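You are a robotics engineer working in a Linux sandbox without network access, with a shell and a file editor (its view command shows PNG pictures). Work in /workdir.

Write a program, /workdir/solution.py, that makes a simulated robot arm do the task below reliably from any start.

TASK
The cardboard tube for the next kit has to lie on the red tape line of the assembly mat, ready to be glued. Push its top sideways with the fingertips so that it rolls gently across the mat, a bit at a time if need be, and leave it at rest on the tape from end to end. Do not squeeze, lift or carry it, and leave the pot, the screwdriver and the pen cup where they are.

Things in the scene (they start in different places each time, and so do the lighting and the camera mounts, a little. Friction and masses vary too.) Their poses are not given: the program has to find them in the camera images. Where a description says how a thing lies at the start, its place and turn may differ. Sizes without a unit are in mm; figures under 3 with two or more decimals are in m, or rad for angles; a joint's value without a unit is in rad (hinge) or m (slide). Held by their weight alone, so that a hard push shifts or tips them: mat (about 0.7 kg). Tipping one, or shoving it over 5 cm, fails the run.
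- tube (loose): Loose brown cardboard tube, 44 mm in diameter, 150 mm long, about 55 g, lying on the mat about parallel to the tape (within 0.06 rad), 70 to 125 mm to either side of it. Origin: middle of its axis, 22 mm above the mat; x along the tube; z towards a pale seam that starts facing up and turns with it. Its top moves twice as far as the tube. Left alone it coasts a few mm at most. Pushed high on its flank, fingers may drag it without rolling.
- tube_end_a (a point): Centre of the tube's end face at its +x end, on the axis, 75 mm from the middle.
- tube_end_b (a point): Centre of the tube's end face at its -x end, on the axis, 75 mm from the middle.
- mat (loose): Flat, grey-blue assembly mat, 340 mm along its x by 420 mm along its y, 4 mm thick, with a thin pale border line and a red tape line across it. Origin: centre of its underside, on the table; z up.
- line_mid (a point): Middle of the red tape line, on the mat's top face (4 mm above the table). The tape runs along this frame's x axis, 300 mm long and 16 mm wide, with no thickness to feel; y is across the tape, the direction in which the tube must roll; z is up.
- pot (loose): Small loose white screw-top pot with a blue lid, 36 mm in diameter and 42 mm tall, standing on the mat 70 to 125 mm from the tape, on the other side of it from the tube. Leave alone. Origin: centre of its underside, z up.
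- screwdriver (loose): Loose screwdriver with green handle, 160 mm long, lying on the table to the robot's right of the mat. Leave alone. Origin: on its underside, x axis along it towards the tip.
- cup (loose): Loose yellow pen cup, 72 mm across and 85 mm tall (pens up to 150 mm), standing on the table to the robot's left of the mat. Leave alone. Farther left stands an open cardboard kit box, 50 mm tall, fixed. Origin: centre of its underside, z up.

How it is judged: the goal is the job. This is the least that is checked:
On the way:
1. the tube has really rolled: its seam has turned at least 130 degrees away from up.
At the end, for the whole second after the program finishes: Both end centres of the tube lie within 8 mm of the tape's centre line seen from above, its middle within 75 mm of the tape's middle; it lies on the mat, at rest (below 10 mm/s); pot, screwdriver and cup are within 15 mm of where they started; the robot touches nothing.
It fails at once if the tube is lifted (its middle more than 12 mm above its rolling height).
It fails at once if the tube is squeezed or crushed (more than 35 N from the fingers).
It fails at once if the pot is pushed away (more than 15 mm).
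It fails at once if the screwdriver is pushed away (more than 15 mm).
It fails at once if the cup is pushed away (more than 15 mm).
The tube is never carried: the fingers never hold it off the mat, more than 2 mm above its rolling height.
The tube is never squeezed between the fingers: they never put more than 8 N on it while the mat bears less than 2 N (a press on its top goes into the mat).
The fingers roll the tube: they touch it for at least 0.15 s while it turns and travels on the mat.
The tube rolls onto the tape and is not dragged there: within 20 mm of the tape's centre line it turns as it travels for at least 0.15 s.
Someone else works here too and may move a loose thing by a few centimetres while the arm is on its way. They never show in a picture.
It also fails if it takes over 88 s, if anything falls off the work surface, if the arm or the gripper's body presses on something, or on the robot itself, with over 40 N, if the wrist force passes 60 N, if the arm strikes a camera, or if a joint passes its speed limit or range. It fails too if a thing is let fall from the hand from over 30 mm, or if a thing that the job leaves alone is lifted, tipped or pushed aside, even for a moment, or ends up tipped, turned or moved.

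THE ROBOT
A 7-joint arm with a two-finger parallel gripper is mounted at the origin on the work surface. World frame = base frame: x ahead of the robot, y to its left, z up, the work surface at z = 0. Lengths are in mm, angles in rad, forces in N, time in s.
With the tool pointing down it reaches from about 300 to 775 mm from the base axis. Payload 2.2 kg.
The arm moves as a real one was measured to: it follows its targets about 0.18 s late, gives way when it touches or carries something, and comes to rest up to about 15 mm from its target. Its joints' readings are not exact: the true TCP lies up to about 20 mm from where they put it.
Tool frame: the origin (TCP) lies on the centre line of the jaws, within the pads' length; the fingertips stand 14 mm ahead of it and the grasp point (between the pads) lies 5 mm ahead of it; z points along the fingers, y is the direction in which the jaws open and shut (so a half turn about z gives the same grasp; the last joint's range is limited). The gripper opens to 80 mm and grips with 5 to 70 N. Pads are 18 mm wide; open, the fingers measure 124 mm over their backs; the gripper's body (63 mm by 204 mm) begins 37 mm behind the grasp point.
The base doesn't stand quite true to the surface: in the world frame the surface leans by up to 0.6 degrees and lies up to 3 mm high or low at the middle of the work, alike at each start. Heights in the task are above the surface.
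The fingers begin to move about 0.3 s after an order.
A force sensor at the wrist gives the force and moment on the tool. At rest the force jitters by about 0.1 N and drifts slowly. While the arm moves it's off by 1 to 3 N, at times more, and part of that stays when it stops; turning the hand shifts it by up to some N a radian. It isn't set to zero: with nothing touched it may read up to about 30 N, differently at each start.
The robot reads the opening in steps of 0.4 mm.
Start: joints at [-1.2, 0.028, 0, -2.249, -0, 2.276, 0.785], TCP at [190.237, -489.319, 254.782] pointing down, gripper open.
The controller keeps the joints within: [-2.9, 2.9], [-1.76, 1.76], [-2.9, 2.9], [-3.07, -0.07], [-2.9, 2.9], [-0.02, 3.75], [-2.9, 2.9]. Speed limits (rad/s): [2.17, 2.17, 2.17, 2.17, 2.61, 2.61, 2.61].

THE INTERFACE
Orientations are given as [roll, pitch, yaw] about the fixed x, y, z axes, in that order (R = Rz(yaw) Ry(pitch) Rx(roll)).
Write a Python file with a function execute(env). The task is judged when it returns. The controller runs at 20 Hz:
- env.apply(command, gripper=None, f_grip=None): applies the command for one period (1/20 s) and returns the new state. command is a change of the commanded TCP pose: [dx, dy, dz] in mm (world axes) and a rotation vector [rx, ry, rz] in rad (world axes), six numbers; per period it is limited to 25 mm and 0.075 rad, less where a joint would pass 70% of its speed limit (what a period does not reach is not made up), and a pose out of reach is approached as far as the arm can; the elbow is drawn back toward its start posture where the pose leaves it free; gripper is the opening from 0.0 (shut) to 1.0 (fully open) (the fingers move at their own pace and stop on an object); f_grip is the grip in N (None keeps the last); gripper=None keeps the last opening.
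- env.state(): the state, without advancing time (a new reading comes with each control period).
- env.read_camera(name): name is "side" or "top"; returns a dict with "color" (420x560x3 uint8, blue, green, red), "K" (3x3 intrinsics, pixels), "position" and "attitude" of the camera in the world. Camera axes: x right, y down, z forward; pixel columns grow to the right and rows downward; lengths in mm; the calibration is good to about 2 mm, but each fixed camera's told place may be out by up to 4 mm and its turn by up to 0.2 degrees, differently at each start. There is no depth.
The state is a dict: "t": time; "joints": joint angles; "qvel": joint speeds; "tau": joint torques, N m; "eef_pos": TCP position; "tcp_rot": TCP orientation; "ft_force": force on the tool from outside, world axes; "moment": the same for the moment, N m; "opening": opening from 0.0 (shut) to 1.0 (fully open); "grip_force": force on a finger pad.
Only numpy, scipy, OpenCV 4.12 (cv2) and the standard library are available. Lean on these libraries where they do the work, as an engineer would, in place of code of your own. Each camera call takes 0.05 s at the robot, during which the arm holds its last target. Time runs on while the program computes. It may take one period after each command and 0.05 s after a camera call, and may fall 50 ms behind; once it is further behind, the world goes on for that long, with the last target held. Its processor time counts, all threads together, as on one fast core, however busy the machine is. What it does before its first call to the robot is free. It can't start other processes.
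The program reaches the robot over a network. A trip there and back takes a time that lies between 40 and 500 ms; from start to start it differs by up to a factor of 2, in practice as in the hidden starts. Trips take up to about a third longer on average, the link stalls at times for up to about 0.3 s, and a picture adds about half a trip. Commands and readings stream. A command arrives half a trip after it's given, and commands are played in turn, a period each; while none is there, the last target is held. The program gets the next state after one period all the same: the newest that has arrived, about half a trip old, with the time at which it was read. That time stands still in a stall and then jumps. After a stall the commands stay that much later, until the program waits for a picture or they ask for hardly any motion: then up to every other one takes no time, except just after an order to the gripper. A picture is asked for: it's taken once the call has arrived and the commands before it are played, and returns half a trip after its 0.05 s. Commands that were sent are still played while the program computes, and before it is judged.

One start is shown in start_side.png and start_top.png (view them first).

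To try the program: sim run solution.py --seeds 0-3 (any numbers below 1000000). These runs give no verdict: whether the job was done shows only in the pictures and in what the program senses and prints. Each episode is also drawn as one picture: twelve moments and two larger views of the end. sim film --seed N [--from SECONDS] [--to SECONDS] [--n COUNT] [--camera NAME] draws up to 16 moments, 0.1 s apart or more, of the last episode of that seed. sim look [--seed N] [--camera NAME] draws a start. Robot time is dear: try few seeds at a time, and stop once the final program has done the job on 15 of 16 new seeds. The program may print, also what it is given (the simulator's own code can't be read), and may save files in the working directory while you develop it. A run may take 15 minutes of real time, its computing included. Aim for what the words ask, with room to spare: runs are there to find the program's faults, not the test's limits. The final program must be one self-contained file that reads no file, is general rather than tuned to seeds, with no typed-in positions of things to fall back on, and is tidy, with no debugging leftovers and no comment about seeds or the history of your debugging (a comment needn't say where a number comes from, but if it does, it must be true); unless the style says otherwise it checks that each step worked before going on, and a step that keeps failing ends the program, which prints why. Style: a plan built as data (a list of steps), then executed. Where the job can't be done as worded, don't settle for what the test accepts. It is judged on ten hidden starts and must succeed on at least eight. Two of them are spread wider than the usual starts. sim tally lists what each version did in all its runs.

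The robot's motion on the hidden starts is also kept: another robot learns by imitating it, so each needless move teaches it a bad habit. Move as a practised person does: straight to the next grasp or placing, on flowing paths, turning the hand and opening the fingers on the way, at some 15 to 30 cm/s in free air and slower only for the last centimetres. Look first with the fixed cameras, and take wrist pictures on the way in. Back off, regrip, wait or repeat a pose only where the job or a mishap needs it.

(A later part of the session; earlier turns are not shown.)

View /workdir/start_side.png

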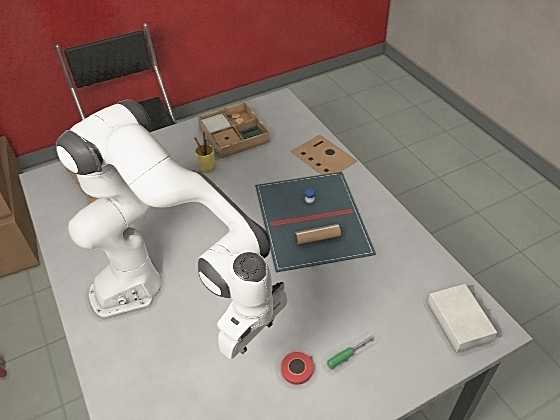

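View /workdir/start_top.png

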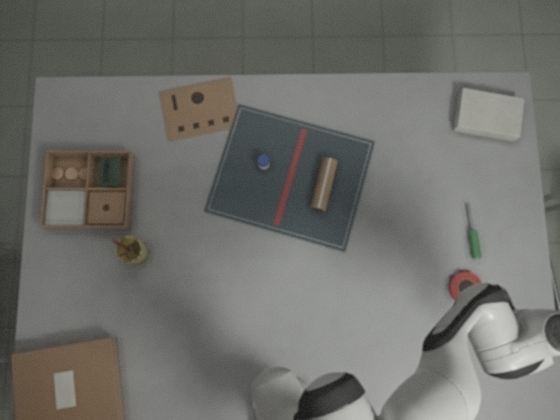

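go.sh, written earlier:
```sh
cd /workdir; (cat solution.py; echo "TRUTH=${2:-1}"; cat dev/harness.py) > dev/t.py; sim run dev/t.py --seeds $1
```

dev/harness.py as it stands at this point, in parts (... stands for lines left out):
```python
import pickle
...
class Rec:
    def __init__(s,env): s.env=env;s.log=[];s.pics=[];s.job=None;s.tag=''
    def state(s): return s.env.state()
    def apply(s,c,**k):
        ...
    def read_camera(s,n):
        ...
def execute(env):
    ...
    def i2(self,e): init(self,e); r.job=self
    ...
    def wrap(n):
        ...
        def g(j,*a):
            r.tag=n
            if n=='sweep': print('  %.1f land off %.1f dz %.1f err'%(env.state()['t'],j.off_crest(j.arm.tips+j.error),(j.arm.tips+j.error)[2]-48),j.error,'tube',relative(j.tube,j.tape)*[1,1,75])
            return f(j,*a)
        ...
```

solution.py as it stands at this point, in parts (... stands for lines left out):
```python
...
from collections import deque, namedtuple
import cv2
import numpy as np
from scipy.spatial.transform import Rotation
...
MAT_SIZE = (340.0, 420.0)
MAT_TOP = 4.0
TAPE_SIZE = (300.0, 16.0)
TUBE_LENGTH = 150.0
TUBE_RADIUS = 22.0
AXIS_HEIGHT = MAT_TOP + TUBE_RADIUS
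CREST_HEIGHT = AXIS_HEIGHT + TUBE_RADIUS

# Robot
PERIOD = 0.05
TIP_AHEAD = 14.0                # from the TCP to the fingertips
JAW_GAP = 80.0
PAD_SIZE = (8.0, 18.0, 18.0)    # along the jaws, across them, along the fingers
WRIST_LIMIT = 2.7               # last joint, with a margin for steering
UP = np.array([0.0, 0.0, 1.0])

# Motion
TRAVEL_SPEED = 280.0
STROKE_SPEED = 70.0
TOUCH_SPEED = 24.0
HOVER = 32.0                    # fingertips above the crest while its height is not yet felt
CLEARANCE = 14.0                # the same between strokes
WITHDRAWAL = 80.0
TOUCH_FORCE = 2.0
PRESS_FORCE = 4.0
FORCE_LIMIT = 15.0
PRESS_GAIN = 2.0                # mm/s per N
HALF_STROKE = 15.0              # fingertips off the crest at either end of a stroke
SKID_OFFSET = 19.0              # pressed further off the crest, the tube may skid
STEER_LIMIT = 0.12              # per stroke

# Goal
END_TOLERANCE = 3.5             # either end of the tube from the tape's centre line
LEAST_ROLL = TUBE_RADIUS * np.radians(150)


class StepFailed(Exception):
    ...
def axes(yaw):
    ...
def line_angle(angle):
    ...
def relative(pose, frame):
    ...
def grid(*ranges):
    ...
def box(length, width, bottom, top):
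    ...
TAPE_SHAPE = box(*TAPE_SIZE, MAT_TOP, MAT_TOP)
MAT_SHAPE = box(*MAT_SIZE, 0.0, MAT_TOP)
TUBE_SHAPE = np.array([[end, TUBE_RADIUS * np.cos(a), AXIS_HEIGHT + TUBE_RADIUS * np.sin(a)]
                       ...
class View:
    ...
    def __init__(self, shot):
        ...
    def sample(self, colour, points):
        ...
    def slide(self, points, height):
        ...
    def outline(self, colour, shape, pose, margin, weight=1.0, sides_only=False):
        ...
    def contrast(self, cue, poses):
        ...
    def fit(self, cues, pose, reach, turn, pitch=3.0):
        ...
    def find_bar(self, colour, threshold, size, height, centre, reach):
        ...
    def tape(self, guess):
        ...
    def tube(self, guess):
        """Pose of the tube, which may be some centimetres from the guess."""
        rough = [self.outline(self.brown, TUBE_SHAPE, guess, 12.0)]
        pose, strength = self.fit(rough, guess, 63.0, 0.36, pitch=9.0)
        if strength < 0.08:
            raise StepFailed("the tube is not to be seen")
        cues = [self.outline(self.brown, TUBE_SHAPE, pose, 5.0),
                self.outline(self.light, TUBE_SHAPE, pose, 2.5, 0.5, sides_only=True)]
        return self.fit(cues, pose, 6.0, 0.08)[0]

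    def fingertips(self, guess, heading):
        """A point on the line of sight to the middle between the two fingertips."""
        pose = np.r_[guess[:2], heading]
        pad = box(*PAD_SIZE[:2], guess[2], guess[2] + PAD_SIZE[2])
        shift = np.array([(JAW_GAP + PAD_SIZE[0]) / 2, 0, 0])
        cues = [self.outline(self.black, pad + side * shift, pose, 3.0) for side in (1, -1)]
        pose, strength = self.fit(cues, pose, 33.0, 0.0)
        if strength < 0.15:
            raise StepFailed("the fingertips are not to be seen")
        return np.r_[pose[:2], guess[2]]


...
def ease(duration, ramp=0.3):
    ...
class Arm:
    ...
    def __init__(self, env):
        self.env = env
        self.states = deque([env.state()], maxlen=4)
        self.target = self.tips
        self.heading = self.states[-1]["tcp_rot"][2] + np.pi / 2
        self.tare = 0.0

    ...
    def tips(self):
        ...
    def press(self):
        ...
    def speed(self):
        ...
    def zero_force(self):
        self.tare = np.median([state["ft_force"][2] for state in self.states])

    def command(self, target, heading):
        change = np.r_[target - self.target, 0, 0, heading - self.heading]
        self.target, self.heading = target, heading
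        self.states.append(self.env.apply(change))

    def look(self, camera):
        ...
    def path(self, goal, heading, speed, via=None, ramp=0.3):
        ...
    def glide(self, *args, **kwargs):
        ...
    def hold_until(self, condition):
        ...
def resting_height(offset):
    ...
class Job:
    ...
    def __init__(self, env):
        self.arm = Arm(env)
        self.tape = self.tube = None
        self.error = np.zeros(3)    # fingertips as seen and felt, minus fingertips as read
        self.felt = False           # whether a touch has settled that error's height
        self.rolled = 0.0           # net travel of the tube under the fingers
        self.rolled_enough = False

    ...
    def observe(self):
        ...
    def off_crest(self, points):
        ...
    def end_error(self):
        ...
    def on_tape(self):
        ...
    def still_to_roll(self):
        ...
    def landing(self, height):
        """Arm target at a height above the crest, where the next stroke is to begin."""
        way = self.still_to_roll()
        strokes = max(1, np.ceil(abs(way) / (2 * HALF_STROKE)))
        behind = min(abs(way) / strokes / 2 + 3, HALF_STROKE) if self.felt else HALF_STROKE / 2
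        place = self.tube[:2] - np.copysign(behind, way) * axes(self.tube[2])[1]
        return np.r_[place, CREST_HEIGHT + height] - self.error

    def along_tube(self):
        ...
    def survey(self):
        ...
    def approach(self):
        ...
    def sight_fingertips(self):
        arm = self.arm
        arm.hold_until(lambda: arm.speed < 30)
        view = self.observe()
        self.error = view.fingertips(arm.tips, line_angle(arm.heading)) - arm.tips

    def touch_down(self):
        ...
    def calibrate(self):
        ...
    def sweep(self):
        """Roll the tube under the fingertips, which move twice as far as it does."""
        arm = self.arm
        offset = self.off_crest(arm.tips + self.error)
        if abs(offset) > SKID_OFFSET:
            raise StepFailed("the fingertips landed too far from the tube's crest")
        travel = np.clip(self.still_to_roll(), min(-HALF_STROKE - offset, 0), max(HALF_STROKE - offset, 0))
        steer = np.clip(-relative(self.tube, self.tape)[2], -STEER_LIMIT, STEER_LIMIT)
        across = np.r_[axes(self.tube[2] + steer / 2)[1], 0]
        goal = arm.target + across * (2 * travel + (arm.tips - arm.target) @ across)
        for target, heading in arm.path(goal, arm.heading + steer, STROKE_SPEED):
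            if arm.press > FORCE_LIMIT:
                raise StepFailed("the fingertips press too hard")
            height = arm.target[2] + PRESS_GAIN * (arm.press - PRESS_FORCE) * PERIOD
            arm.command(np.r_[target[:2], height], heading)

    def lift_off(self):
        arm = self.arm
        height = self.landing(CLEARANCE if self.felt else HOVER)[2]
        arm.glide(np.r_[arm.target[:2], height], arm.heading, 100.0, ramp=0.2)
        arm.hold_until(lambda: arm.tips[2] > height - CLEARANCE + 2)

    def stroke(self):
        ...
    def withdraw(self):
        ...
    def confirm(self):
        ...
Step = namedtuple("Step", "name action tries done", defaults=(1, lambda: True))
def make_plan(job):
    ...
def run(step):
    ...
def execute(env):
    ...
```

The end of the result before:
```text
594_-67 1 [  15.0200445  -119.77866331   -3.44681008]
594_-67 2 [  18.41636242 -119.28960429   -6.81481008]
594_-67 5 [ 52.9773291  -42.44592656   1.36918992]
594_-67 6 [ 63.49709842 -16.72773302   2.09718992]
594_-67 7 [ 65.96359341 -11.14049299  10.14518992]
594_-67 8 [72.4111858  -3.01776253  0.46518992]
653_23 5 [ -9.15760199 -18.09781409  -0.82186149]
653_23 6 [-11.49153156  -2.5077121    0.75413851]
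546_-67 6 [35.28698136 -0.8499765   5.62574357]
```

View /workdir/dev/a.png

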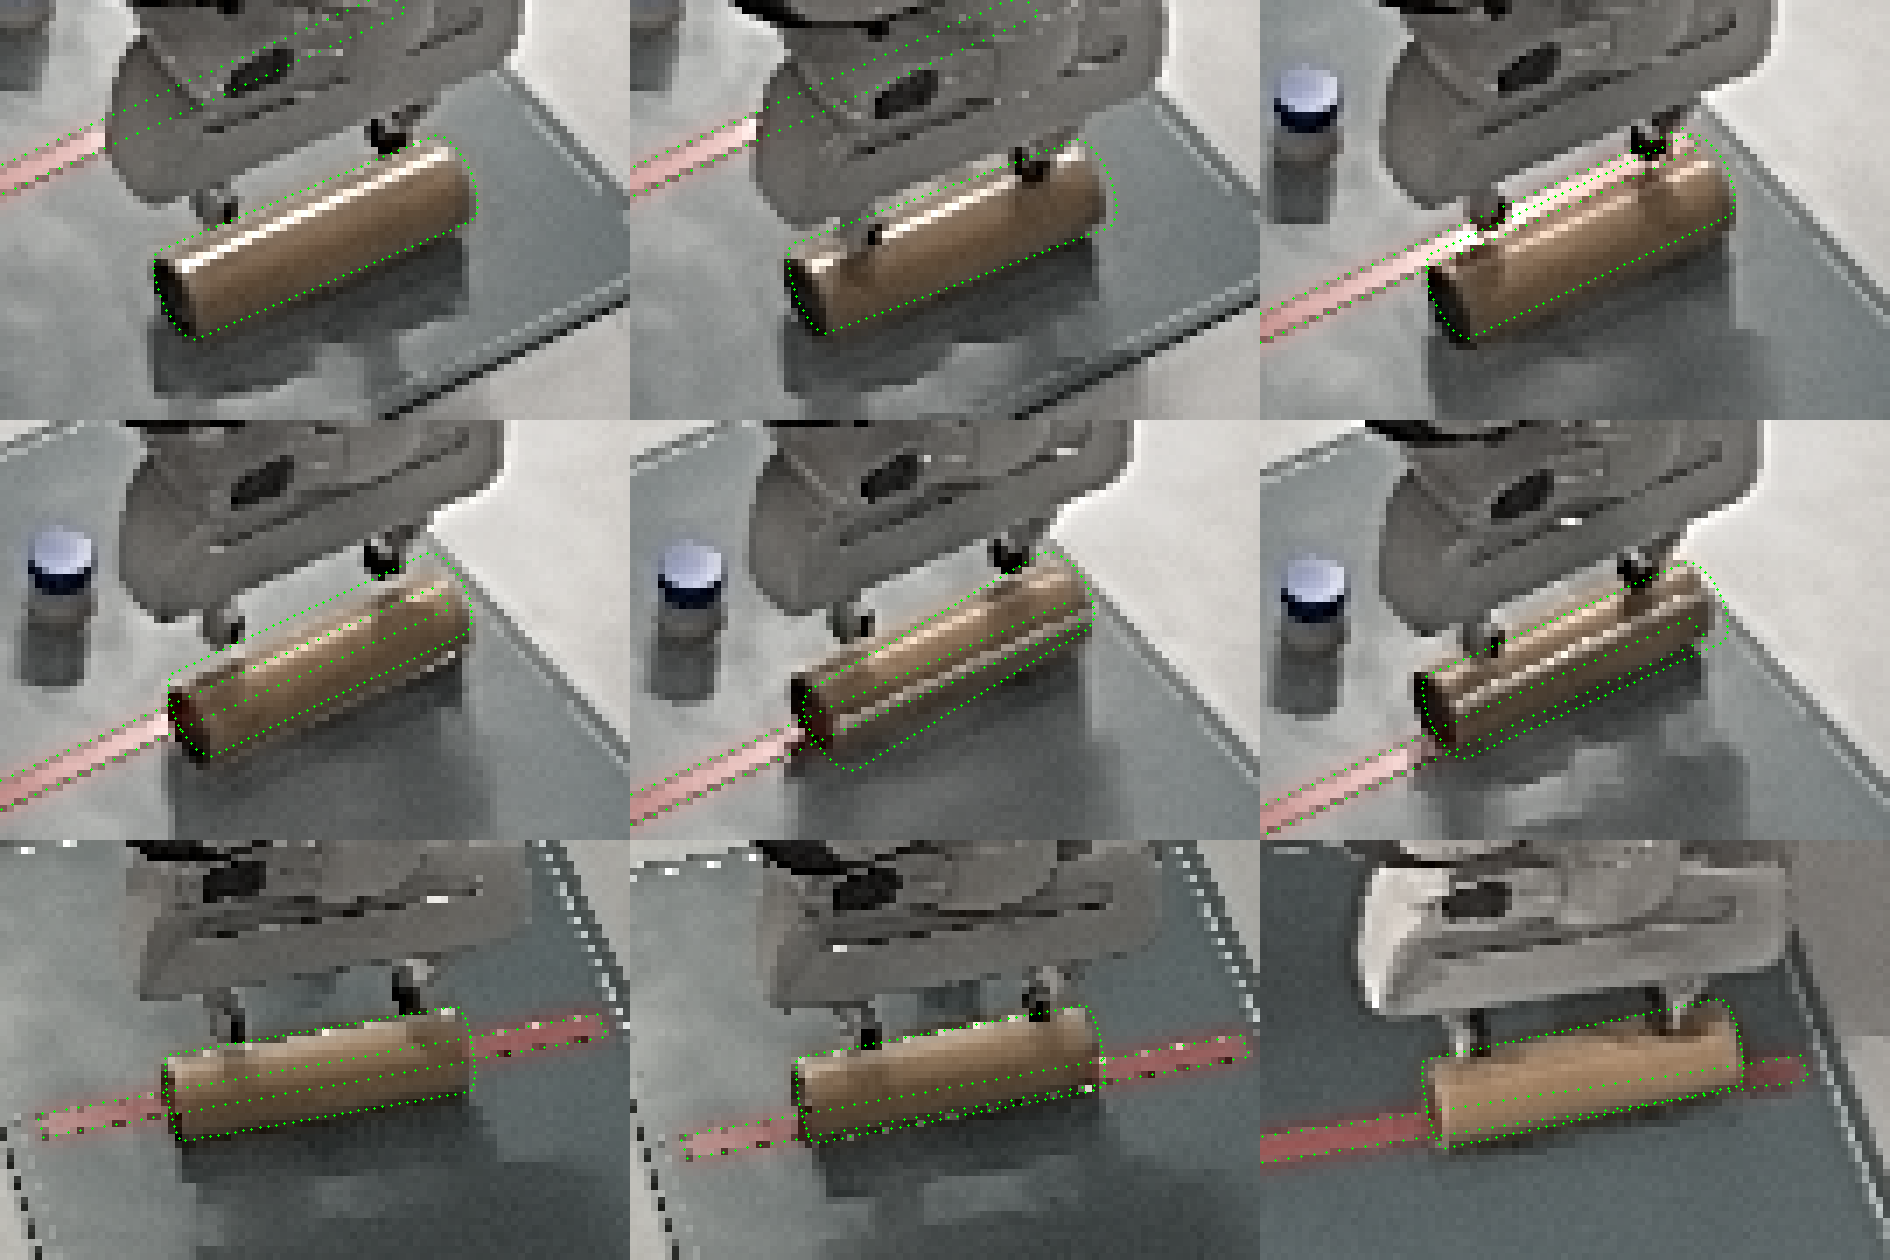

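```bash
cd /workdir; python3 - <<'E'
s=open('solution.py').read()
def rep(a,b):
    global s
    assert s.count(a)==1,a
    s=s.replace(a,b)
def block(a,b,new):
    global s
    i=s.index(a);s=s[:i]+new+s[s.index(b,i):]
rep('UP = np.array','''DROOP = 9.0                     # the fingertips hang about this much lower than they are read
DROOP_TILT = 0.033              # and the hand tips inwards by about this; touch refines both
SENSOR_LEVER = 220.0            # from the force sensor to the fingertips
UP = np.array''')
block('PRESS_FORCE =','STEER_LIMIT','''PRESS_FORCE = 4.5
FORCE_LIMIT = 15.0
PRESS_GAIN = 3.0                # mm/s per N
LEVEL_GAIN = 0.02               # rad/s while one finger bears the whole press
AXIAL_GAIN = 1.0                # mm of target per mm of drift along the tube
LEAD_IN = 8.0                   # a stroke lands this far behind the crest, on the tips' flat ends
RUN_OUT = 15.0                  # and ends at most this far past it
JAM_OFFSET = 11.0               # landing further behind, the tips' edges would drag the tube
GEARING = 1.9                   # fingertip travel per tube travel: two, less a little creep
WRIST_SLACK = 0.02              # turn of the target that friction keeps the hand from following
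''')
rep('''        self.tare = 0.0
''','''        self.attitude = Rotation.from_euler("xyz", self.states[-1]["tcp_rot"])
        self.tilt = 0.0             # outward tilt as commanded
        self.level = DROOP_TILT     # outward tilt that puts both fingertips at one height
        self.tare = np.zeros(6)
''')
block('''    @property
    def press''','''    @property
    def speed''','''    @property
    def wrenches(self):
        """The latest forces and moments (N mm) on the hand, less the tare."""
        return np.array([np.r_[s["ft_force"], 1000 * s["moment"]] for s in self.states]) - self.tare

    @property
    def press(self):
        return self.wrenches[-2:, 2].mean()

    @property
    def imbalance(self):
        """1 when only the far finger bears the press, -1 when only the near one does."""
        along, across = axes(line_angle(self.heading))
        wrench = self.wrenches.mean(axis=0)
        moment = -wrench[3:5] @ across - SENSOR_LEVER * wrench[:2] @ along
        return np.clip(moment / (PRESS_FORCE * JAW_GAP / 2), -1, 1)

''')
rep('''self.tare = np.median([state["ft_force"][2] for state in self.states])''','self.tare += self.wrenches.mean(axis=0)')
block('        change = np.r_[target','        self.states.append(self.env.apply','''        self.tilt += np.clip(self.level - self.tilt, -0.002, 0.002)
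        outwards = np.cross(target, UP) / np.hypot(*target[:2])
        attitude = (Rotation.from_rotvec(self.tilt * outwards)
                    * Rotation.from_euler("xyz", [np.pi, 0, heading - np.pi / 2]))
        change = np.r_[target - self.target, (attitude * self.attitude.inv()).as_rotvec()]
        self.target, self.heading, self.attitude = target, heading, attitude
''')
block('        strokes = max(1','        place =','''        behind = min(abs(way) / 2, LEAD_IN if self.felt else LEAD_IN / 2)
''')
rep('''        self.error = view.fingertips(arm.tips, line_angle(arm.heading)) - arm.tips''','''        self.error = view.fingertips(arm.tips + self.error, line_angle(arm.heading)) - arm.tips''')
rep("self.error = np.zeros(3)    #","self.error = -DROOP * UP    #")
block('        offset = self.off_crest(arm.tips + self.error)','    def lift_off','''        way, start = self.still_to_roll(), arm.tips
        past_crest = np.sign(way) * self.off_crest(start + self.error)
        if not -JAM_OFFSET < past_crest < RUN_OUT:
            raise StepFailed("the fingertips landed too far from the tube's crest")
        travel = np.sign(way) * min(abs(way), (RUN_OUT - past_crest) / (GEARING - 1))
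        skew = relative(self.tube, self.tape)[2]
        steer = -np.clip(skew, -STEER_LIMIT, STEER_LIMIT) - np.clip(skew, -WRIST_SLACK, WRIST_SLACK)
        along, across = np.c_[axes(self.tube[2] + steer / 2), [0, 0]]
        goal = np.r_[start[:2], arm.target[2]] + GEARING * travel * across
        for target, heading in arm.path(goal, arm.read_heading + steer, STROKE_SPEED):
            if arm.press > FORCE_LIMIT:
                raise StepFailed("the fingertips press too hard")
            target[2] = arm.target[2] + PRESS_GAIN * (arm.press - PRESS_FORCE) * PERIOD
            target -= AXIAL_GAIN * ((arm.tips - start) @ along) * along
            arm.level += LEVEL_GAIN * arm.imbalance * PERIOD
            arm.command(target, heading)

''')
rep('''    @property
    def wrenches''','''    @property
    def read_heading(self):
        return self.heading + line_angle(self.states[-1]["tcp_rot"][2] + np.pi / 2 - self.heading)

    @property
    def wrenches''')
block('''        cues = [self.outline(self.brown, TUBE_SHAPE, pose, 5.0),''','    def fingertips','''        pose, _ = self.fit([self.outline(self.brown, TUBE_SHAPE, pose, 5.0)], pose, 6.0, 0.08)
        return self.tube_flanks(pose)

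    def tube_flanks(self, pose):
        cue = self.outline(self.brown, TUBE_SHAPE * [0.8, 1, 1], pose, 6.0, sides_only=True)
        for step in (1.0, 0.25):
            shifts = grid(np.arange(-6, 7), np.arange(-6, 7)) * step
            poses = pose + np.c_[shifts[:, :1] * axes(pose[2])[1], shifts[:, 1] * 2 / TUBE_LENGTH]
            pose = poses[np.argmax(self.contrast(cue, poses))]
        return pose

''')
open('solution.py','w').write(s)
E
sed -i "s/,j.error,'tube'/,j.error,'lvl %.1f'%(j.arm.level*57.3),'tube'/" dev/harness.py; sed -i 's/110\*f_/220*f_/' dev/a1.py
mkdir -p dev/old; mv dev/r_*.pkl dev/old/
bash dev/go.sh 3-7; cd dev; python3 a1.py
```

```text
seed 3: ran (30.78 s, 0.93 s of it while the program computed)
  peaks (forces smoothed over 0.04 s; joint_speed as a share of its limit): {'wrist_N': 10.6, 'joint_speed': 0.31}
  printed:
      5.3 land off -0.3 dz 0.0 err [ -3.5   5.4 -10.8] lvl 1.9 tube [  16.9 -121.8   -4.1]
      8.0 land off -3.6 dz 0.1 err [ -3.5   5.4 -10.8] lvl 2.2 tube [  20.7 -107.5    1.5]
      10.8 land off -3.8 dz 0.1 err [ -3.5   5.4 -10.8] lvl 1.4 tube [ 25.3 -87.5  -1.3]
      13.6 land off -4.1 dz -0.0 err [ -3.5   5.4 -10.8] lvl 2.4 tube [ 30.7 -66.7   3.8]
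      16.6 land off -4.6 dz -0.1 err [ -3.5   5.4 -10.8] lvl 1.3 tube [ 33.7 -50.4   3.1]
      19.4 land off -4.8 dz -0.5 err [ -3.5   5.4 -10.8] lvl 2.0 tube [ 38.1 -28.8  -0.3]
      22.3 land off -3.0 dz -0.8 err [ -3.5   5.4 -10.8] lvl 1.8 tube [ 42.8 -11.7   2.3]
      24.8 land off 5.0 dz -0.5 err [ -3.5   5.4 -10.8] lvl 2.3 tube [46.2  2.1  3.8]
    The tube lies on the tape, its ends within 3.4 mm of the centre line.
    end 27.0 side [48.7 -0.4 -2.9] tape [593.6 -66.8   3. ] q7 2.23
    TOP TRUTH [45.1  4.6 -2.7] end err 7.3
    log 593_-66
seed 4: ran (25.71 s, 0.81 s of it while the program computed)
  peaks (forces smoothed over 0.04 s; joint_speed as a share of its limit): {'wrist_N': 8.03, 'joint_speed': 0.38}
  printed:
      5.7 land off 0.3 dz 0.0 err [-10.3   7.1  -8.7] lvl 1.9 tube [  21.7 -104.9   -3.1]
      8.4 land off -5.4 dz 0.2 err [-10.3   7.1  -8.7] lvl 2.5 tube [ 25.1 -86.8   1.1]
      11.2 land off -5.4 dz 0.4 err [-10.3   7.1  -8.7] lvl 2.1 tube [ 25.8 -63.9   1.4]
      14.1 land off -6.1 dz 0.2 err [-10.3   7.1  -8.7] lvl 2.2 tube [ 25.5 -42.2   1.2]
      17.0 land off -7.0 dz -0.0 err [-10.3   7.1  -8.7] lvl 2.0 tube [ 24.8 -21.1  -0. ]
      19.7 land off 4.3 dz 0.3 err [-10.3   7.1  -8.7] lvl 2.1 tube [24.2  3.4  0.9]
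    The tube lies on the tape, its ends within 3.4 mm of the centre line.
    end 22.0 side [27.   2.1  1.3] tape [545.9 -68.6 -14.4] q7 2.50
    TOP TRUTH [26.3 -3.3  0.3] end err 3.6
    log 545_-68
seed 5: ran (26.04 s, 0.72 s of it while the program computed)
  peaks (forces smoothed over 0.04 s; joint_speed as a share of its limit): {'wrist_N': 12.82, 'joint_speed': 0.26}
  printed:
      6.2 land off 0.8 dz 0.0 err [-9.9  4.9 -5.6] lvl 1.9 tube [-19.3  85.5  -4.2]
      8.9 land off 5.7 dz 0.7 err [-9.9  4.9 -5.6] lvl 1.5 tube [-15.2  73.8   1.3]
      12.0 land off 5.6 dz 0.8 err [-9.9  4.9 -5.6] lvl 1.8 tube [-8.3 57.9 -8.2]
      14.7 land off 5.8 dz 0.8 err [-9.9  4.9 -5.6] lvl 2.3 tube [-5.1 33.   1.6]
      17.4 land off 4.7 dz 1.2 err [-9.9  4.9 -5.6] lvl 1.3 tube [ 0.1 12.7  0.9]
      19.9 land off -1.9 dz 1.2 err [-9.9  4.9 -5.6] lvl 2.1 tube [ 5.6  2.  -2.2]
    The tube lies on the tape, its ends within 3.8 mm of the centre line.
    end 22.1 side [7.1 2.8 1. ] tape [507.8  -0.5  -6.9] q7 -0.67
    TOP TRUTH [6.6 3.2 1.1] end err 4.3
    log 507_0
seed 6: ran (27.33 s, 0.73 s of it while the program computed)
  peaks (forces smoothed over 0.04 s; joint_speed as a share of its limit): {'wrist_N': 11.67, 'joint_speed': 0.44}
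  printed:
      6.4 land off -0.9 dz 0.0 err [-3.   7.7 -6. ] lvl 1.9 tube [27.4 99.   0.1]
      9.1 land off 7.2 dz 0.5 err [-3.   7.7 -6. ] lvl 1.9 tube [31.4 86.1 -1.6]
      12.1 land off 7.0 dz 0.7 err [-3.   7.7 -6. ] lvl 1.8 tube [34.8 71.2 -0.6]
      15.3 land off 7.0 dz 1.1 err [-3.   7.7 -6. ] lvl 2.0 tube [41.1 43.6 -0.8]
      18.4 land off 7.8 dz 1.5 err [-3.   7.7 -6. ] lvl 1.8 tube [47.  22.1 -4.3]
      21.2 land off -0.0 dz 1.4 err [-3.   7.7 -6. ] lvl 2.4 tube [48.7  2.2  2. ]
    The tube lies on the tape, its ends within 5.2 mm of the centre line.
    end 23.5 side [50.9  3.1  2. ] tape [485.9 -29.8  -4. ] q7 2.34
    TOP TRUTH [49.1  2.8  1. ] end err 3.7
    log 485_-29
seed 7: ran (26.87 s, 1.11 s of it while the program computed)
  peaks (forces smoothed over 0.04 s; joint_speed as a share of its limit): {'wrist_N': 6.94, 'joint_speed': 0.34}
  printed:
      5.9 land off -2.0 dz 0.0 err [-8.3  9.3 -9.2] lvl 1.9 tube [  19.8 -112.3    2.2]
      8.7 land off -7.0 dz -0.1 err [-8.3  9.3 -9.2] lvl 2.4 tube [ 18.3 -88.7   2.2]
      11.7 land off -7.3 dz -0.2 err [-8.3  9.3 -9.2] lvl 2.1 tube [ 15.3 -68.9  -2.1]
      14.9 land off -7.4 dz -0.2 err [-8.3  9.3 -9.2] lvl 1.8 tube [ 12.4 -46.3   4.1]
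      17.8 land off -6.7 dz -0.2 err [-8.3  9.3 -9.2] lvl 2.3 tube [ 10.  -21.8   2.3]
      20.5 land off -0.5 dz -0.0 err [-8.3  9.3 -9.2] lvl 2.4 tube [ 6.6 -4.9  0.7]
    The tube lies on the tape, its ends within 4.8 mm of the centre line.
    end 22.8 side [7.9 3.3 1.5] tape [599.8  53.2  -9.1] q7 2.61
    TOP TRUTH [ 6.3  5.1 -0.8] end err 5.9
    log 599_53
seed 3 drawn, picture: /workdir/pics/film_19_3.png
seed 4 drawn, picture: /workdir/pics/film_19_4.png
seed 5 drawn, picture: /workdir/pics/film_19_5.png
seed 6 drawn, picture: /workdir/pics/film_19_6.png
seed 7 drawn, picture: /workdir/pics/film_19_7.png
5 run
r_485_-29.pkl
[[   0.4   -0.1   -0.3    0.7    1.0    1.2   -0.2   -0.2]
 [   0.9   -0.7   -0.9   -0.2   -0.4    0.6   -0.3   -1.2]]
  F [  -1.1   -0.0    6.4] M [  25.2  388.9   24.1] xc -22 tilt 2.0 hand turn -1.3 hand [   2.4  -27.6   -2.0] tube [   3.7  -13.1   -1.7]
  F [  -1.1    0.1    7.4] M [  33.6  330.5  -24.4] xc -13 tilt 2.1 hand turn 1.9 hand [   1.6  -45.2   -3.3] tube [   3.5  -15.0    0.9]
  F [  -1.5    0.3    7.7] M [  63.7  389.0   -7.1] xc -6 tilt 2.1 hand turn -0.3 hand [   5.0  -43.7   -0.3] tube [   6.3  -27.3   -0.0]
  F [  -1.3    0.2    7.8] M [  47.3  357.8    0.4] xc -9 tilt 2.1 hand turn -0.2 hand [   2.6  -42.6   -1.3] tube [   5.5  -21.6   -3.6]
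  F [  -0.6    0.3    5.1] M [  20.6  109.9   -8.6] xc 3 tilt 2.1 hand turn 3.9 hand [   1.5  -40.3   -0.7] tube [   2.1  -20.3    6.1]
  F [  -1.2   -0.0    8.6] M [   6.0  586.5   21.7] xc -37 tilt 2.2 hand turn -1.5 hand [   0.6   -2.2   -0.1] tube [   1.2   -0.4   -0.5]
r_507_0.pkl
[[   0.6    0.2    0.1    0.9   -0.6   -0.7   -0.3   -1.4]
 [   3.6    0.2    3.9    2.7    1.0    1.4    1.7    1.5]]
  F [  -1.3   -0.1    7.7] M [  40.1  394.6  -31.6] xc -15 tilt 2.2 hand turn 4.4 hand [   4.0  -30.3   -1.2] tube [   4.3  -11.9    5.4]
  F [  -1.6    0.1    9.2] M [  43.3  423.9   22.3] xc -8 tilt 2.1 hand turn -3.6 hand [   4.5  -40.3   -1.2] tube [   6.9  -15.5   -9.3]
  F [  -0.7    0.4    7.5] M [  80.9  238.4  -24.4] xc -12 tilt 2.5 hand turn 7.5 hand [   3.0  -40.0    0.7] tube [   3.3  -24.8    9.8]
  F [  -2.0    0.3    8.2] M [  63.6  696.9   -0.0] xc -32 tilt 2.4 hand turn -4.2 hand [   5.1  -40.2    0.1] tube [   5.3  -21.9   -0.8]
  F [  -1.4    0.4    5.9] M [  43.8  226.7   16.1] xc 13 tilt 1.9 hand turn -2.7 hand [   4.4  -19.7   -0.3] tube [   5.1   -9.4   -3.0]
  F [  -0.6   -0.2    5.9] M [  -1.0  292.0  -12.4] xc -28 tilt 2.1 hand turn 2.0 hand [   0.1   -0.5   -0.0] tube [   1.4    0.7    3.4]
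r_545_-68.pkl
[[   0.3   -0.0   -1.3   -1.3   -1.9   -2.3   -1.9   -2.0]
 [  -0.1    0.2   -2.2   -3.4   -2.6   -4.0   -3.9   -4.2]]
  F [  -0.9    0.1    4.9] M [  18.3  187.8  -29.6] xc 1 tilt 2.1 hand turn 4.0 hand [   1.8   34.9   -1.9] tube [   3.2   17.3    4.2]
  F [  -0.6   -0.3    5.2] M [ -22.6  208.6    8.1] xc -15 tilt 2.1 hand turn -0.4 hand [   0.0   44.9   -1.1] tube [   0.3   22.4    0.1]
  F [  -0.3    0.1    4.9] M [  -2.7  130.5    8.0] xc -12 tilt 2.2 hand turn -0.9 hand [   0.2   44.6   -1.6] tube [  -0.0   21.6   -0.2]
  F [   0.5   -0.4    4.3] M [  -5.2   32.8    2.1] xc -31 tilt 2.2 hand turn -0.7 hand [  -2.2   44.6   -1.2] tube [  -0.8   21.6   -1.1]
  F [   0.1    0.0    5.7] M [ -19.5  125.2   -5.2] xc -27 tilt 2.2 hand turn 1.7 hand [  -1.6   39.2   -0.1] tube [  -0.9   23.6    0.9]
  F [  -1.1    0.2    5.4] M [  12.7  206.0   12.8] xc 6 tilt 2.1 hand turn -0.5 hand [   1.8   -3.0   -0.1] tube [   2.9   -2.1    0.1]
r_593_-66.pkl
[[   1.8    0.0    0.2   -9.2   -8.2   -9.1   -9.6  -11.0]
 [   3.0    0.1    0.5   -7.6   -9.4   -7.8  -11.2  -11.0]]
  F [  -0.7    0.1    6.3] M [  31.9  190.6  -21.8] xc -5 tilt 1.8 hand turn 4.4 hand [   3.6   34.2   -2.0] tube [   3.7   14.6    5.6]
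  F [  -0.9   -0.2    6.7] M [ -40.1  402.9   23.5] xc -31 tilt 1.8 hand turn -1.0 hand [   4.5   39.8   -1.2] tube [   4.7   18.9   -3.1]
  F [  -0.8   -0.1    6.2] M [ -14.0   59.0  -20.6] xc 17 tilt 1.5 hand turn 4.2 hand [   4.4   37.6   -1.6] tube [   5.0   18.8    4.8]
  F [  -1.3   -0.2    6.9] M [ -41.3  419.2   17.6] xc -21 tilt 2.0 hand turn -3.4 hand [   4.9   40.2   -0.8] tube [   3.0   18.7   -0.3]
  F [  -0.8   -0.1    7.2] M [ -10.5  100.7   22.8] xc 10 tilt 1.7 hand turn -2.7 hand [   4.2   41.1   -1.0] tube [   5.2   21.2   -3.5]
  F [  -1.3   -0.4    6.2] M [ -14.0  224.0   -6.4] xc 10 tilt 1.8 hand turn 2.1 hand [   4.6   40.3   -0.6] tube [   3.9   17.4    2.7]
  F [  -1.3   -0.2    6.0] M [ -18.5  277.7   21.0] xc 2 tilt 1.8 hand turn -1.9 hand [   4.4   20.8    0.3] tube [   4.1   13.1    1.1]
  F [  -0.4    0.1    4.9] M [  24.9  176.8   24.0] xc -17 tilt 1.9 hand turn -3.3 hand [  -0.0   -3.0   -0.0] tube [   2.2   -2.3   -6.4]
r_599_53.pkl
[[   0.8   -0.2   -0.9   -0.9   -0.7   -1.3   -1.5   -2.6]
 [   2.9   -0.3   -1.7   -2.1   -1.2   -2.3   -1.8   -4.8]]
  F [  -0.2   -0.2    4.1] M [   5.6   25.5    2.7] xc 3 tilt 2.1 hand turn -1.9 hand [  -2.0   38.3   -2.6] tube [  -1.9   15.5   -4.3]
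  F [   0.1   -0.2    4.4] M [  -6.5   37.2    5.2] xc -14 tilt 2.2 hand turn -1.9 hand [  -2.8   47.9   -1.5] tube [  -2.3   21.5   -3.8]
  F [  -0.2   -0.7    5.8] M [ -29.3   55.3  -18.9] xc -3 tilt 2.0 hand turn 4.8 hand [  -3.3   42.3   -0.4] tube [  -3.1   23.1    6.0]
  F [   0.2   -0.4    4.4] M [ -17.9  -25.1   14.6] xc -5 tilt 2.1 hand turn -3.7 hand [  -3.9   47.5   -0.8] tube [  -2.6   23.8   -1.8]
  F [  -0.0    0.1    4.9] M [ -12.5   86.7   -2.0] xc -18 tilt 2.5 hand turn -2.1 hand [  -3.0   40.3    0.2] tube [  -3.2   17.5   -1.6]
  F [  -0.2   -0.5    4.6] M [ -13.1  130.1   -7.6] xc -18 tilt 2.3 hand turn 0.2 hand [   0.7    7.1    0.3] tube [   1.0    7.4    0.8]
```

```bash
cd /workdir/dev; cat > ds.py <<'E'
import sys,pickle,glob;sys.path.insert(0,'..')
from solution import *
D=[]
for f in sorted(glob.glob('r_*.pkl')+glob.glob('old*/r_*.pkl')):
    log,pics=pickle.load(open(f,'rb'))
    if pics[-1]['name']!='top':continue
    def top(p,tape,tube):
        v=View(p);tp=v.tape(tape)
        q,_=v.fit([v.outline(v.brown,TUBE_SHAPE,tube,12.)],tube,63,.36,9.)
        q,_=v.fit([v.outline(v.brown,TUBE_SHAPE,q,5.),v.outline(v.light,TUBE_SHAPE,q,2.5,.5)],q,6,.08)
        return relative(q,tp)
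    a=top(pics[0],pics[1]['tape'],pics[1]['tube']);b=top(pics[-1],pics[-1]['tape'],pics[-1]['tube'])
    for i,t in((1,a),(2,a),(-3,b),(-2,b)): D.append((f,i,pics[i],t,View(pics[i]).tape(pics[i]['tape'])))
pickle.dump(D,open('ds.pkl','wb'));print(len(D))
E
python3 ds.py; cat > prof.py <<'E'
import sys,pickle,glob;sys.path.insert(0,'..')
from solution import *
T=[]
for f,i,p,t,tp in pickle.load(open('ds.pkl','rb')):
    if i==2:continue
    v=View(p);c=tp[:2]+t[:2]@axes(tp[2]);A=axes(tp[2]+t[2]);ys=np.arange(-50,50.1,.5)
    P=grid(np.arange(-55,56,3.),ys)@A+c;P=np.c_[P,np.full(len(P),26)].reshape(-1,len(ys),3)
    im=v.sample(p['color'].astype(np.float32),P);q=np.median(im,0)
    d=np.r_[c,26]-v.position;hw=22*np.hypot(d[:2]@A[1],d[2])/abs(d[2])
    o=np.full((300,402,3),255,np.uint8);o[:37]=cv2.resize(im,(402,37))
    for x in(-hw,hw):cv2.line(o,(int(200+4*x),0),(int(200+4*x),300),(0,200,0))
    for y,col in((q@[.114,.587,.299],(0,0,0)),((q[:,1]-q[:,0])*5+40,(255,0,0)),((q[:,2]-q[:,0])*2+50,(0,0,255))):
        cv2.polylines(o,[np.c_[200+4*ys,299-y*1.1].astype(np.int32)],False,col)
    cv2.putText(o,f[:-4]+str(i),(2,50),0,.4,(0,0,0));o[:,-1]=0;T.append(o)
while len(T)%6:T.append(T[0]*0)
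cv2.imwrite('a.png',np.vstack([np.hstack(T[i:i+6]) for i in range(0,len(T),6)]))
E
python3 prof.py
```

View /workdir/dev/a.png

```text
36
```

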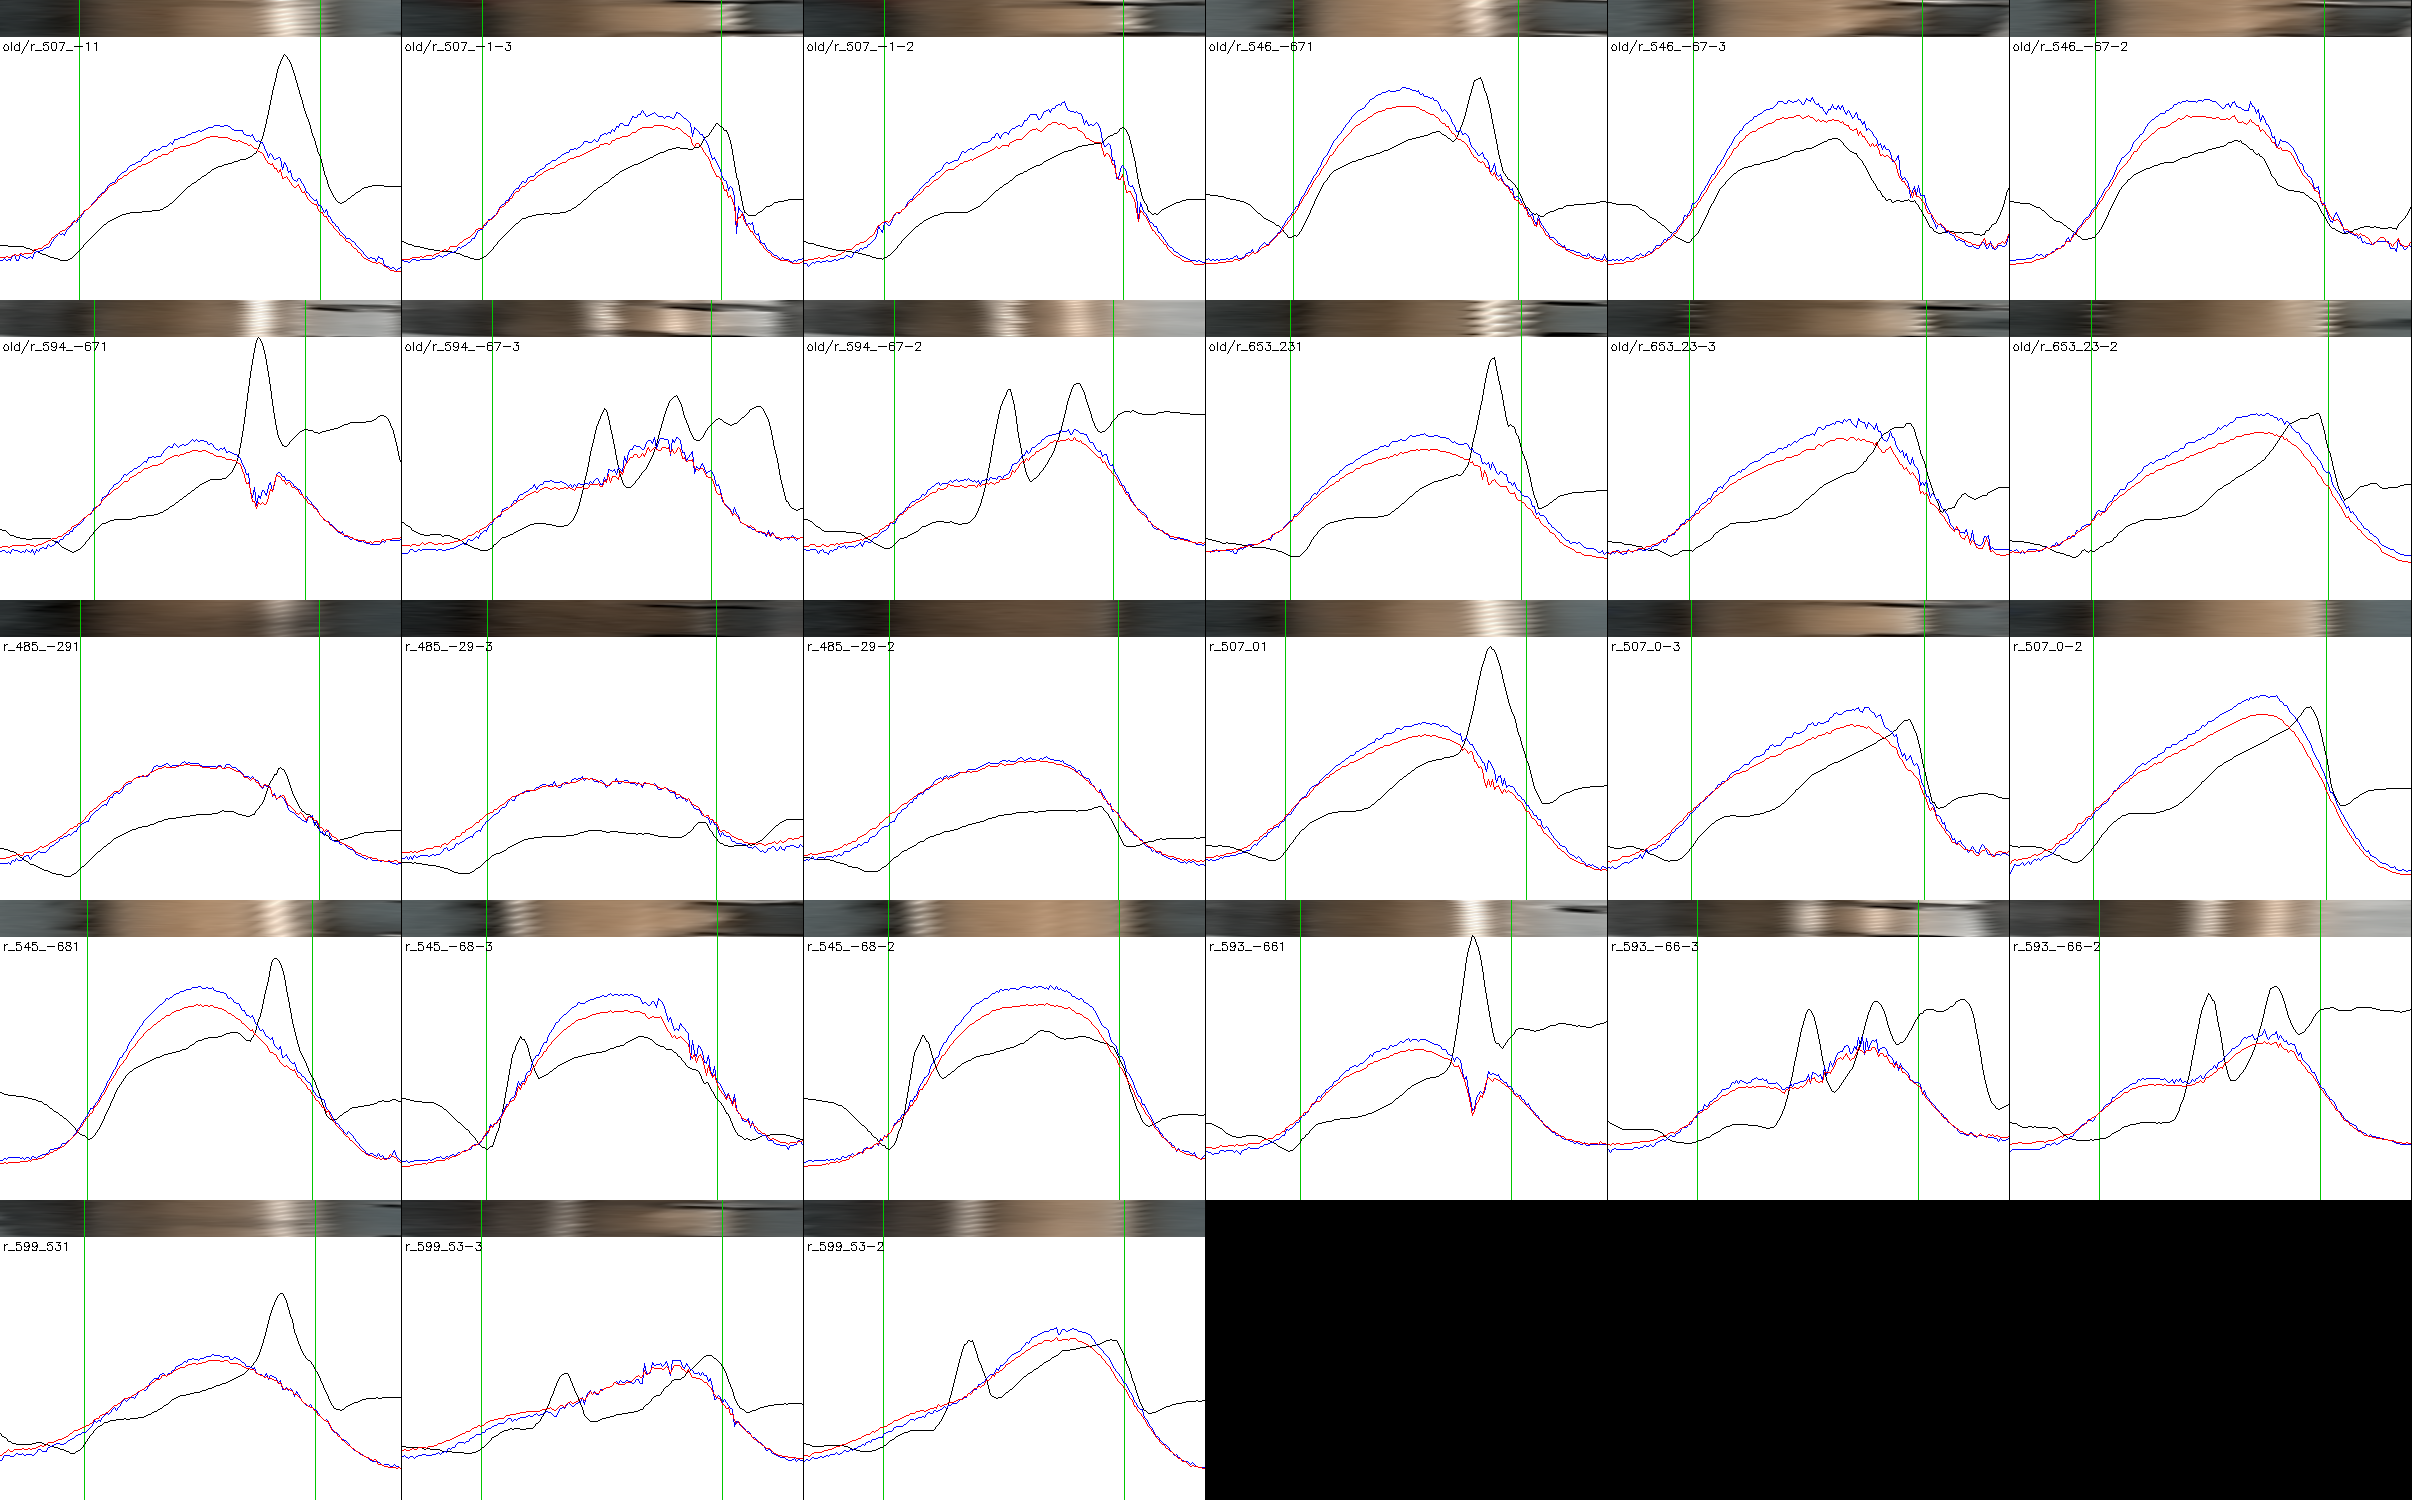

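```bash
cd /workdir/dev; cat > ev.py <<'E'
import sys,pickle,glob;sys.path.insert(0,'..')
from solution import *
from scipy.special import ndtr
np.set_printoptions(linewidth=250,formatter={'float':'{:4.1f}'.format})
def flank(v,pose,cues):
    for step in (1.0, 0.25):
        sh = grid(np.arange(-6, 7), np.arange(-6, 7)) * step
        poses = pose + np.c_[sh[:, :1] * axes(pose[2])[1], sh[:, 1] /75]
        pose = poses[np.argmax(sum(v.contrast(c, poses) for c in cues))]
    return pose
def lsq(v,pose,ch,sig,deg,ext=16):
    A=axes(pose[2]);d=np.r_[pose[:2],26]-v.position;k=np.hypot(d[:2]@A[1],d[2])/abs(d[2]);hw=22*k
    s=sig*np.linalg.norm(d)/540*k
    ys=np.arange(-hw-ext,hw+ext,1.);P=grid(np.arange(-50,51,4.),ys)@A+pose[:2];P=np.c_[P,np.full(len(P),26)].reshape(-1,len(ys),3)
    q=np.median(v.sample(ch,P),0);u=np.linspace(-1,1,41)*40/41;B=np.vander(u,deg+1);r=[];S=np.arange(-7,7,.25)
    for t in S:
        G=np.exp(-.5*((ys[:,None]-t-u*hw)/s)**2)
        M=np.c_[G@B,ndtr((ys-t-hw)/s),ndtr((-ys+t-hw)/s)]
        r.append(np.linalg.lstsq(M,q,rcond=None)[1][0])
    return pose+np.r_[A[1]*S[np.argmin(r)],0]
R={}
D=pickle.load(open('ds.pkl','rb'))
for f,i,p,t,tp in D:
    v=View(p);g=np.r_[tp[:2]+t[:2]@axes(tp[2]),tp[2]+t[2]];g=v.tube(g+[5,9,.03])
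    if abs(relative(g,tp)-t)[:2].max()>13: print('moved',f,i,relative(g,tp)-t);continue
    b,gr,r=cv2.split(p['color'].astype(np.float32));GB=cv2.medianBlur(gr-b,3)/100;RB=cv2.medianBlur(r-b,3)/200
    S=TUBE_SHAPE*[.8,1,1];O=lambda c,m,w=1:v.outline(c,S,g,m,w,True)
    a=flank(v,g,[O(GB,5)])
    E={'cur':g,'gb3':flank(v,g,[O(GB,3)]),'gb5':a,'gb8':flank(v,g,[O(GB,8)]),'rb5':flank(v,g,[O(RB,5)]),
     'sqrt':flank(v,g,[O(np.log(np.maximum(GB+.3,.05)),5)])}
    for w in(.02,.05,.15):E['gb+l%g'%w]=flank(v,g,[O(GB,5),O(v.light,2.5,w)])
    for sg in(1.8,2.0,2.2):
        for dg in(1,2):E['lsq%g_%d'%(sg,dg)]=lsq(v,a,GB,sg,dg)
    for k,e in E.items():R.setdefault(k,[]).append((relative(e,tp)-t)*[1,1,75])
for k,e in R.items():
    e=np.array(e);print('%10s'%k,'y %.1f sd %.1f max %.1f | yaw %.1f sd %.1f max %.1f'%(e[:,1].mean(),e[:,1].std(),abs(e[:,1]).max(),e[:,2].mean(),e[:,2].std(),abs(e[:,2]).max()),e[:36,1])
E
python3 ev.py
```

```text
       cur y -0.7 sd 2.6 max 6.5 | yaw 0.1 sd 1.4 max 2.7 [-0.3 -4.6 -0.1 -1.0  1.5 -1.8 -2.0 -1.7 -0.5 -0.2 -1.7  0.5  1.8  1.3 -1.5  0.6 -4.0 -3.1 -3.7 -1.7  0.8 -4.3 -2.8 -1.1  3.0 -1.4  4.1  6.4  2.0 -1.5 -1.2 -1.9  3.9 -6.5 -1.8  0.6]
       gb3 y 0.9 sd 2.0 max 5.7 | yaw -0.3 sd 1.7 max 5.2 [ 1.5 -1.2  1.6 -0.0  2.8  0.5  0.3 -0.5  1.0  2.3  1.0  1.7  4.0  3.6 -0.8  1.4  0.3  0.1 -1.0 -1.0  2.6  1.7 -1.5 -0.1  4.0  0.8  3.8  4.9  3.2  0.9 -0.7 -0.9  3.4 -5.7 -0.0 -0.2]
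       gb5 y 0.9 sd 2.0 max 6.0 | yaw -0.7 sd 1.5 max 6.3 [ 1.7 -0.2  1.9  1.2  2.3 -0.0 -0.2 -0.2  1.5  2.1  0.8  1.7  3.3  3.6 -1.0  1.1  0.5 -0.6 -2.0 -0.7  3.3 -0.3 -0.8 -0.3  3.7  0.1  3.6  4.7  3.2  0.9 -0.7 -0.7  3.9 -6.0  0.5  1.3]
       gb8 y 0.7 sd 2.0 max 6.5 | yaw -0.6 sd 1.5 max 6.1 [ 0.5 -0.4  2.4  1.9  1.8 -0.3 -0.5 -1.0  1.3  1.3  0.8  2.0  2.5  2.3 -0.0  1.4 -0.7 -1.1 -2.2 -0.5  0.6 -1.1 -0.5  0.2  3.2 -0.4  3.6  4.7  4.2  1.2 -0.5 -0.7  3.6 -6.5  0.5  1.3]
       rb5 y 0.8 sd 2.0 max 5.7 | yaw -0.3 sd 1.6 max 4.2 [ 1.7 -0.2  0.6  0.9  2.3 -0.5 -0.5 -0.2  1.5  2.1  1.0  1.7  3.3  2.8 -1.0  1.1  0.5 -1.1 -2.5 -1.5  3.3  0.4 -1.3 -0.3  3.0  0.1  3.6  4.7  3.7  1.4 -0.5 -0.4  3.6 -5.7 -0.0  0.3]
      sqrt y 1.0 sd 2.1 max 6.5 | yaw -0.6 sd 1.5 max 5.6 [ 1.7 -0.2  2.8  2.4  1.5 -1.3 -0.5 -1.0  1.3  1.3  0.3  2.0  3.3  2.8 -0.5  2.1  0.5 -1.1 -2.0 -0.2  3.6 -0.3 -0.3  0.9  3.2 -1.2  3.3  4.7  3.2  0.9 -0.7 -0.2  3.9 -6.5  1.5  2.8]
  gb+l0.02 y 1.0 sd 1.9 max 6.2 | yaw -0.4 sd 1.3 max 4.8 [ 0.7 -0.2  2.6  2.2  2.3  0.7  0.3  0.0  1.3  1.8  0.8  1.7  3.5  3.6 -1.0  0.9  0.5  0.1 -1.5 -0.5  1.6 -0.3 -0.8 -0.1  3.5  1.1  3.6  3.7  3.2  0.9 -0.7 -0.2  2.9 -6.2  1.0  1.3]
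  gb+l0.05 y 1.0 sd 1.8 max 6.2 | yaw -0.4 sd 1.3 max 5.5 [ 0.7 -0.2  3.3  2.4  2.3  1.0  0.8  0.3  1.0  1.8  1.3  2.2  3.5  3.6 -0.5  0.9  0.3  0.1 -1.2 -0.5  0.8 -0.1 -0.5 -0.1  3.0  1.1  3.3  3.7  3.2  1.2 -0.5  0.1  2.4 -6.2  1.5  1.3]
  gb+l0.15 y 1.1 sd 1.9 max 6.5 | yaw -0.6 sd 1.8 max 7.0 [ 0.5  0.1  3.8  2.9  2.0  1.5  1.3  1.0  0.8  1.6  0.5  2.7  3.5  3.8 -0.5  0.9 -0.2  0.9 -1.0 -0.5  0.3  0.2 -0.3 -0.1  2.7  1.3  3.3  3.7  2.5  1.7 -1.0  0.6  1.4 -6.5  1.7  1.3]
  lsq1.8_1 y 1.5 sd 4.4 max 10.3 | yaw -0.7 sd 1.5 max 6.3 [-5.3 -4.4  0.6  0.4  9.0  6.7  6.5  6.5  2.8  4.8  1.3  2.0 -1.5 -3.4 -1.5 -0.9  7.3  5.4 -0.7 -2.0 -3.6 -7.3 -2.0 -1.3  9.2  6.8 10.3  1.9  6.2  3.4  0.3 -0.7 -0.9 -2.5  1.2 -0.2]
  lsq1.8_2 y 0.3 sd 2.5 max 6.4 | yaw -0.7 sd 1.5 max 6.3 [-0.8 -1.2  1.1  0.7  3.3 -2.3  0.5  0.3  1.5  2.3  0.0 -0.0  2.3  1.1 -0.8 -0.1  0.3  2.1 -1.0 -1.0  0.1 -2.6 -2.0 -1.6  4.7 -6.4  4.8  4.7  4.0  1.2 -1.0 -2.2  4.4 -4.2 -1.0 -1.4]
    lsq2_1 y 1.6 sd 4.4 max 10.3 | yaw -0.7 sd 1.5 max 6.3 [-5.3 -4.4  0.9  0.7  9.0  6.7  6.5  6.5  2.8  5.1  1.5  2.2 -1.7 -3.4 -1.0 -0.6  7.3  5.4 -0.7 -2.0 -3.6 -7.3 -1.8 -1.1  9.5  6.8 10.3  1.9  6.5  3.4  0.8 -0.2 -1.6 -2.2  1.7  0.1]
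    lsq2_2 y 0.3 sd 2.6 max 6.9 | yaw -0.7 sd 1.5 max 6.3 [-1.3 -1.2  0.9  0.7  3.8 -0.0  0.8  0.3  1.8  2.6  0.0 -0.3  2.0  0.6 -0.8 -0.1  0.3  2.4 -1.0 -1.2 -0.4 -3.1 -2.0 -1.6  5.2 -6.9  5.1  4.7  4.2  1.4 -1.0 -2.2  4.4 -4.0 -1.3 -1.7]
  lsq2.2_1 y 1.8 sd 4.4 max 10.3 | yaw -0.7 sd 1.5 max 6.3 [-5.3 -4.4  1.4  1.2  9.0  6.7  6.5  6.5  2.8  5.1  2.0  2.7 -2.0 -3.4 -0.8 -0.4  7.3  5.4 -0.7 -1.7 -3.6 -7.3 -1.5 -0.8  9.5  6.8 10.3  2.2  6.7  3.7  1.0  0.3 -2.1 -2.2  2.2  0.6]
  lsq2.2_2 y 0.4 sd 2.7 max 6.9 | yaw -0.7 sd 1.5 max 6.3 [-1.8 -1.4  0.9  0.7  4.3  1.2  1.3  0.5  1.8  2.8 -0.2 -0.3  1.8  0.1 -0.8 -0.1  0.5  2.9 -0.7 -1.2 -1.2 -3.6 -2.0 -1.8  5.5 -6.9  5.6  4.7  4.5  1.7 -1.2 -2.4  4.6 -3.5 -1.3 -2.2]
```

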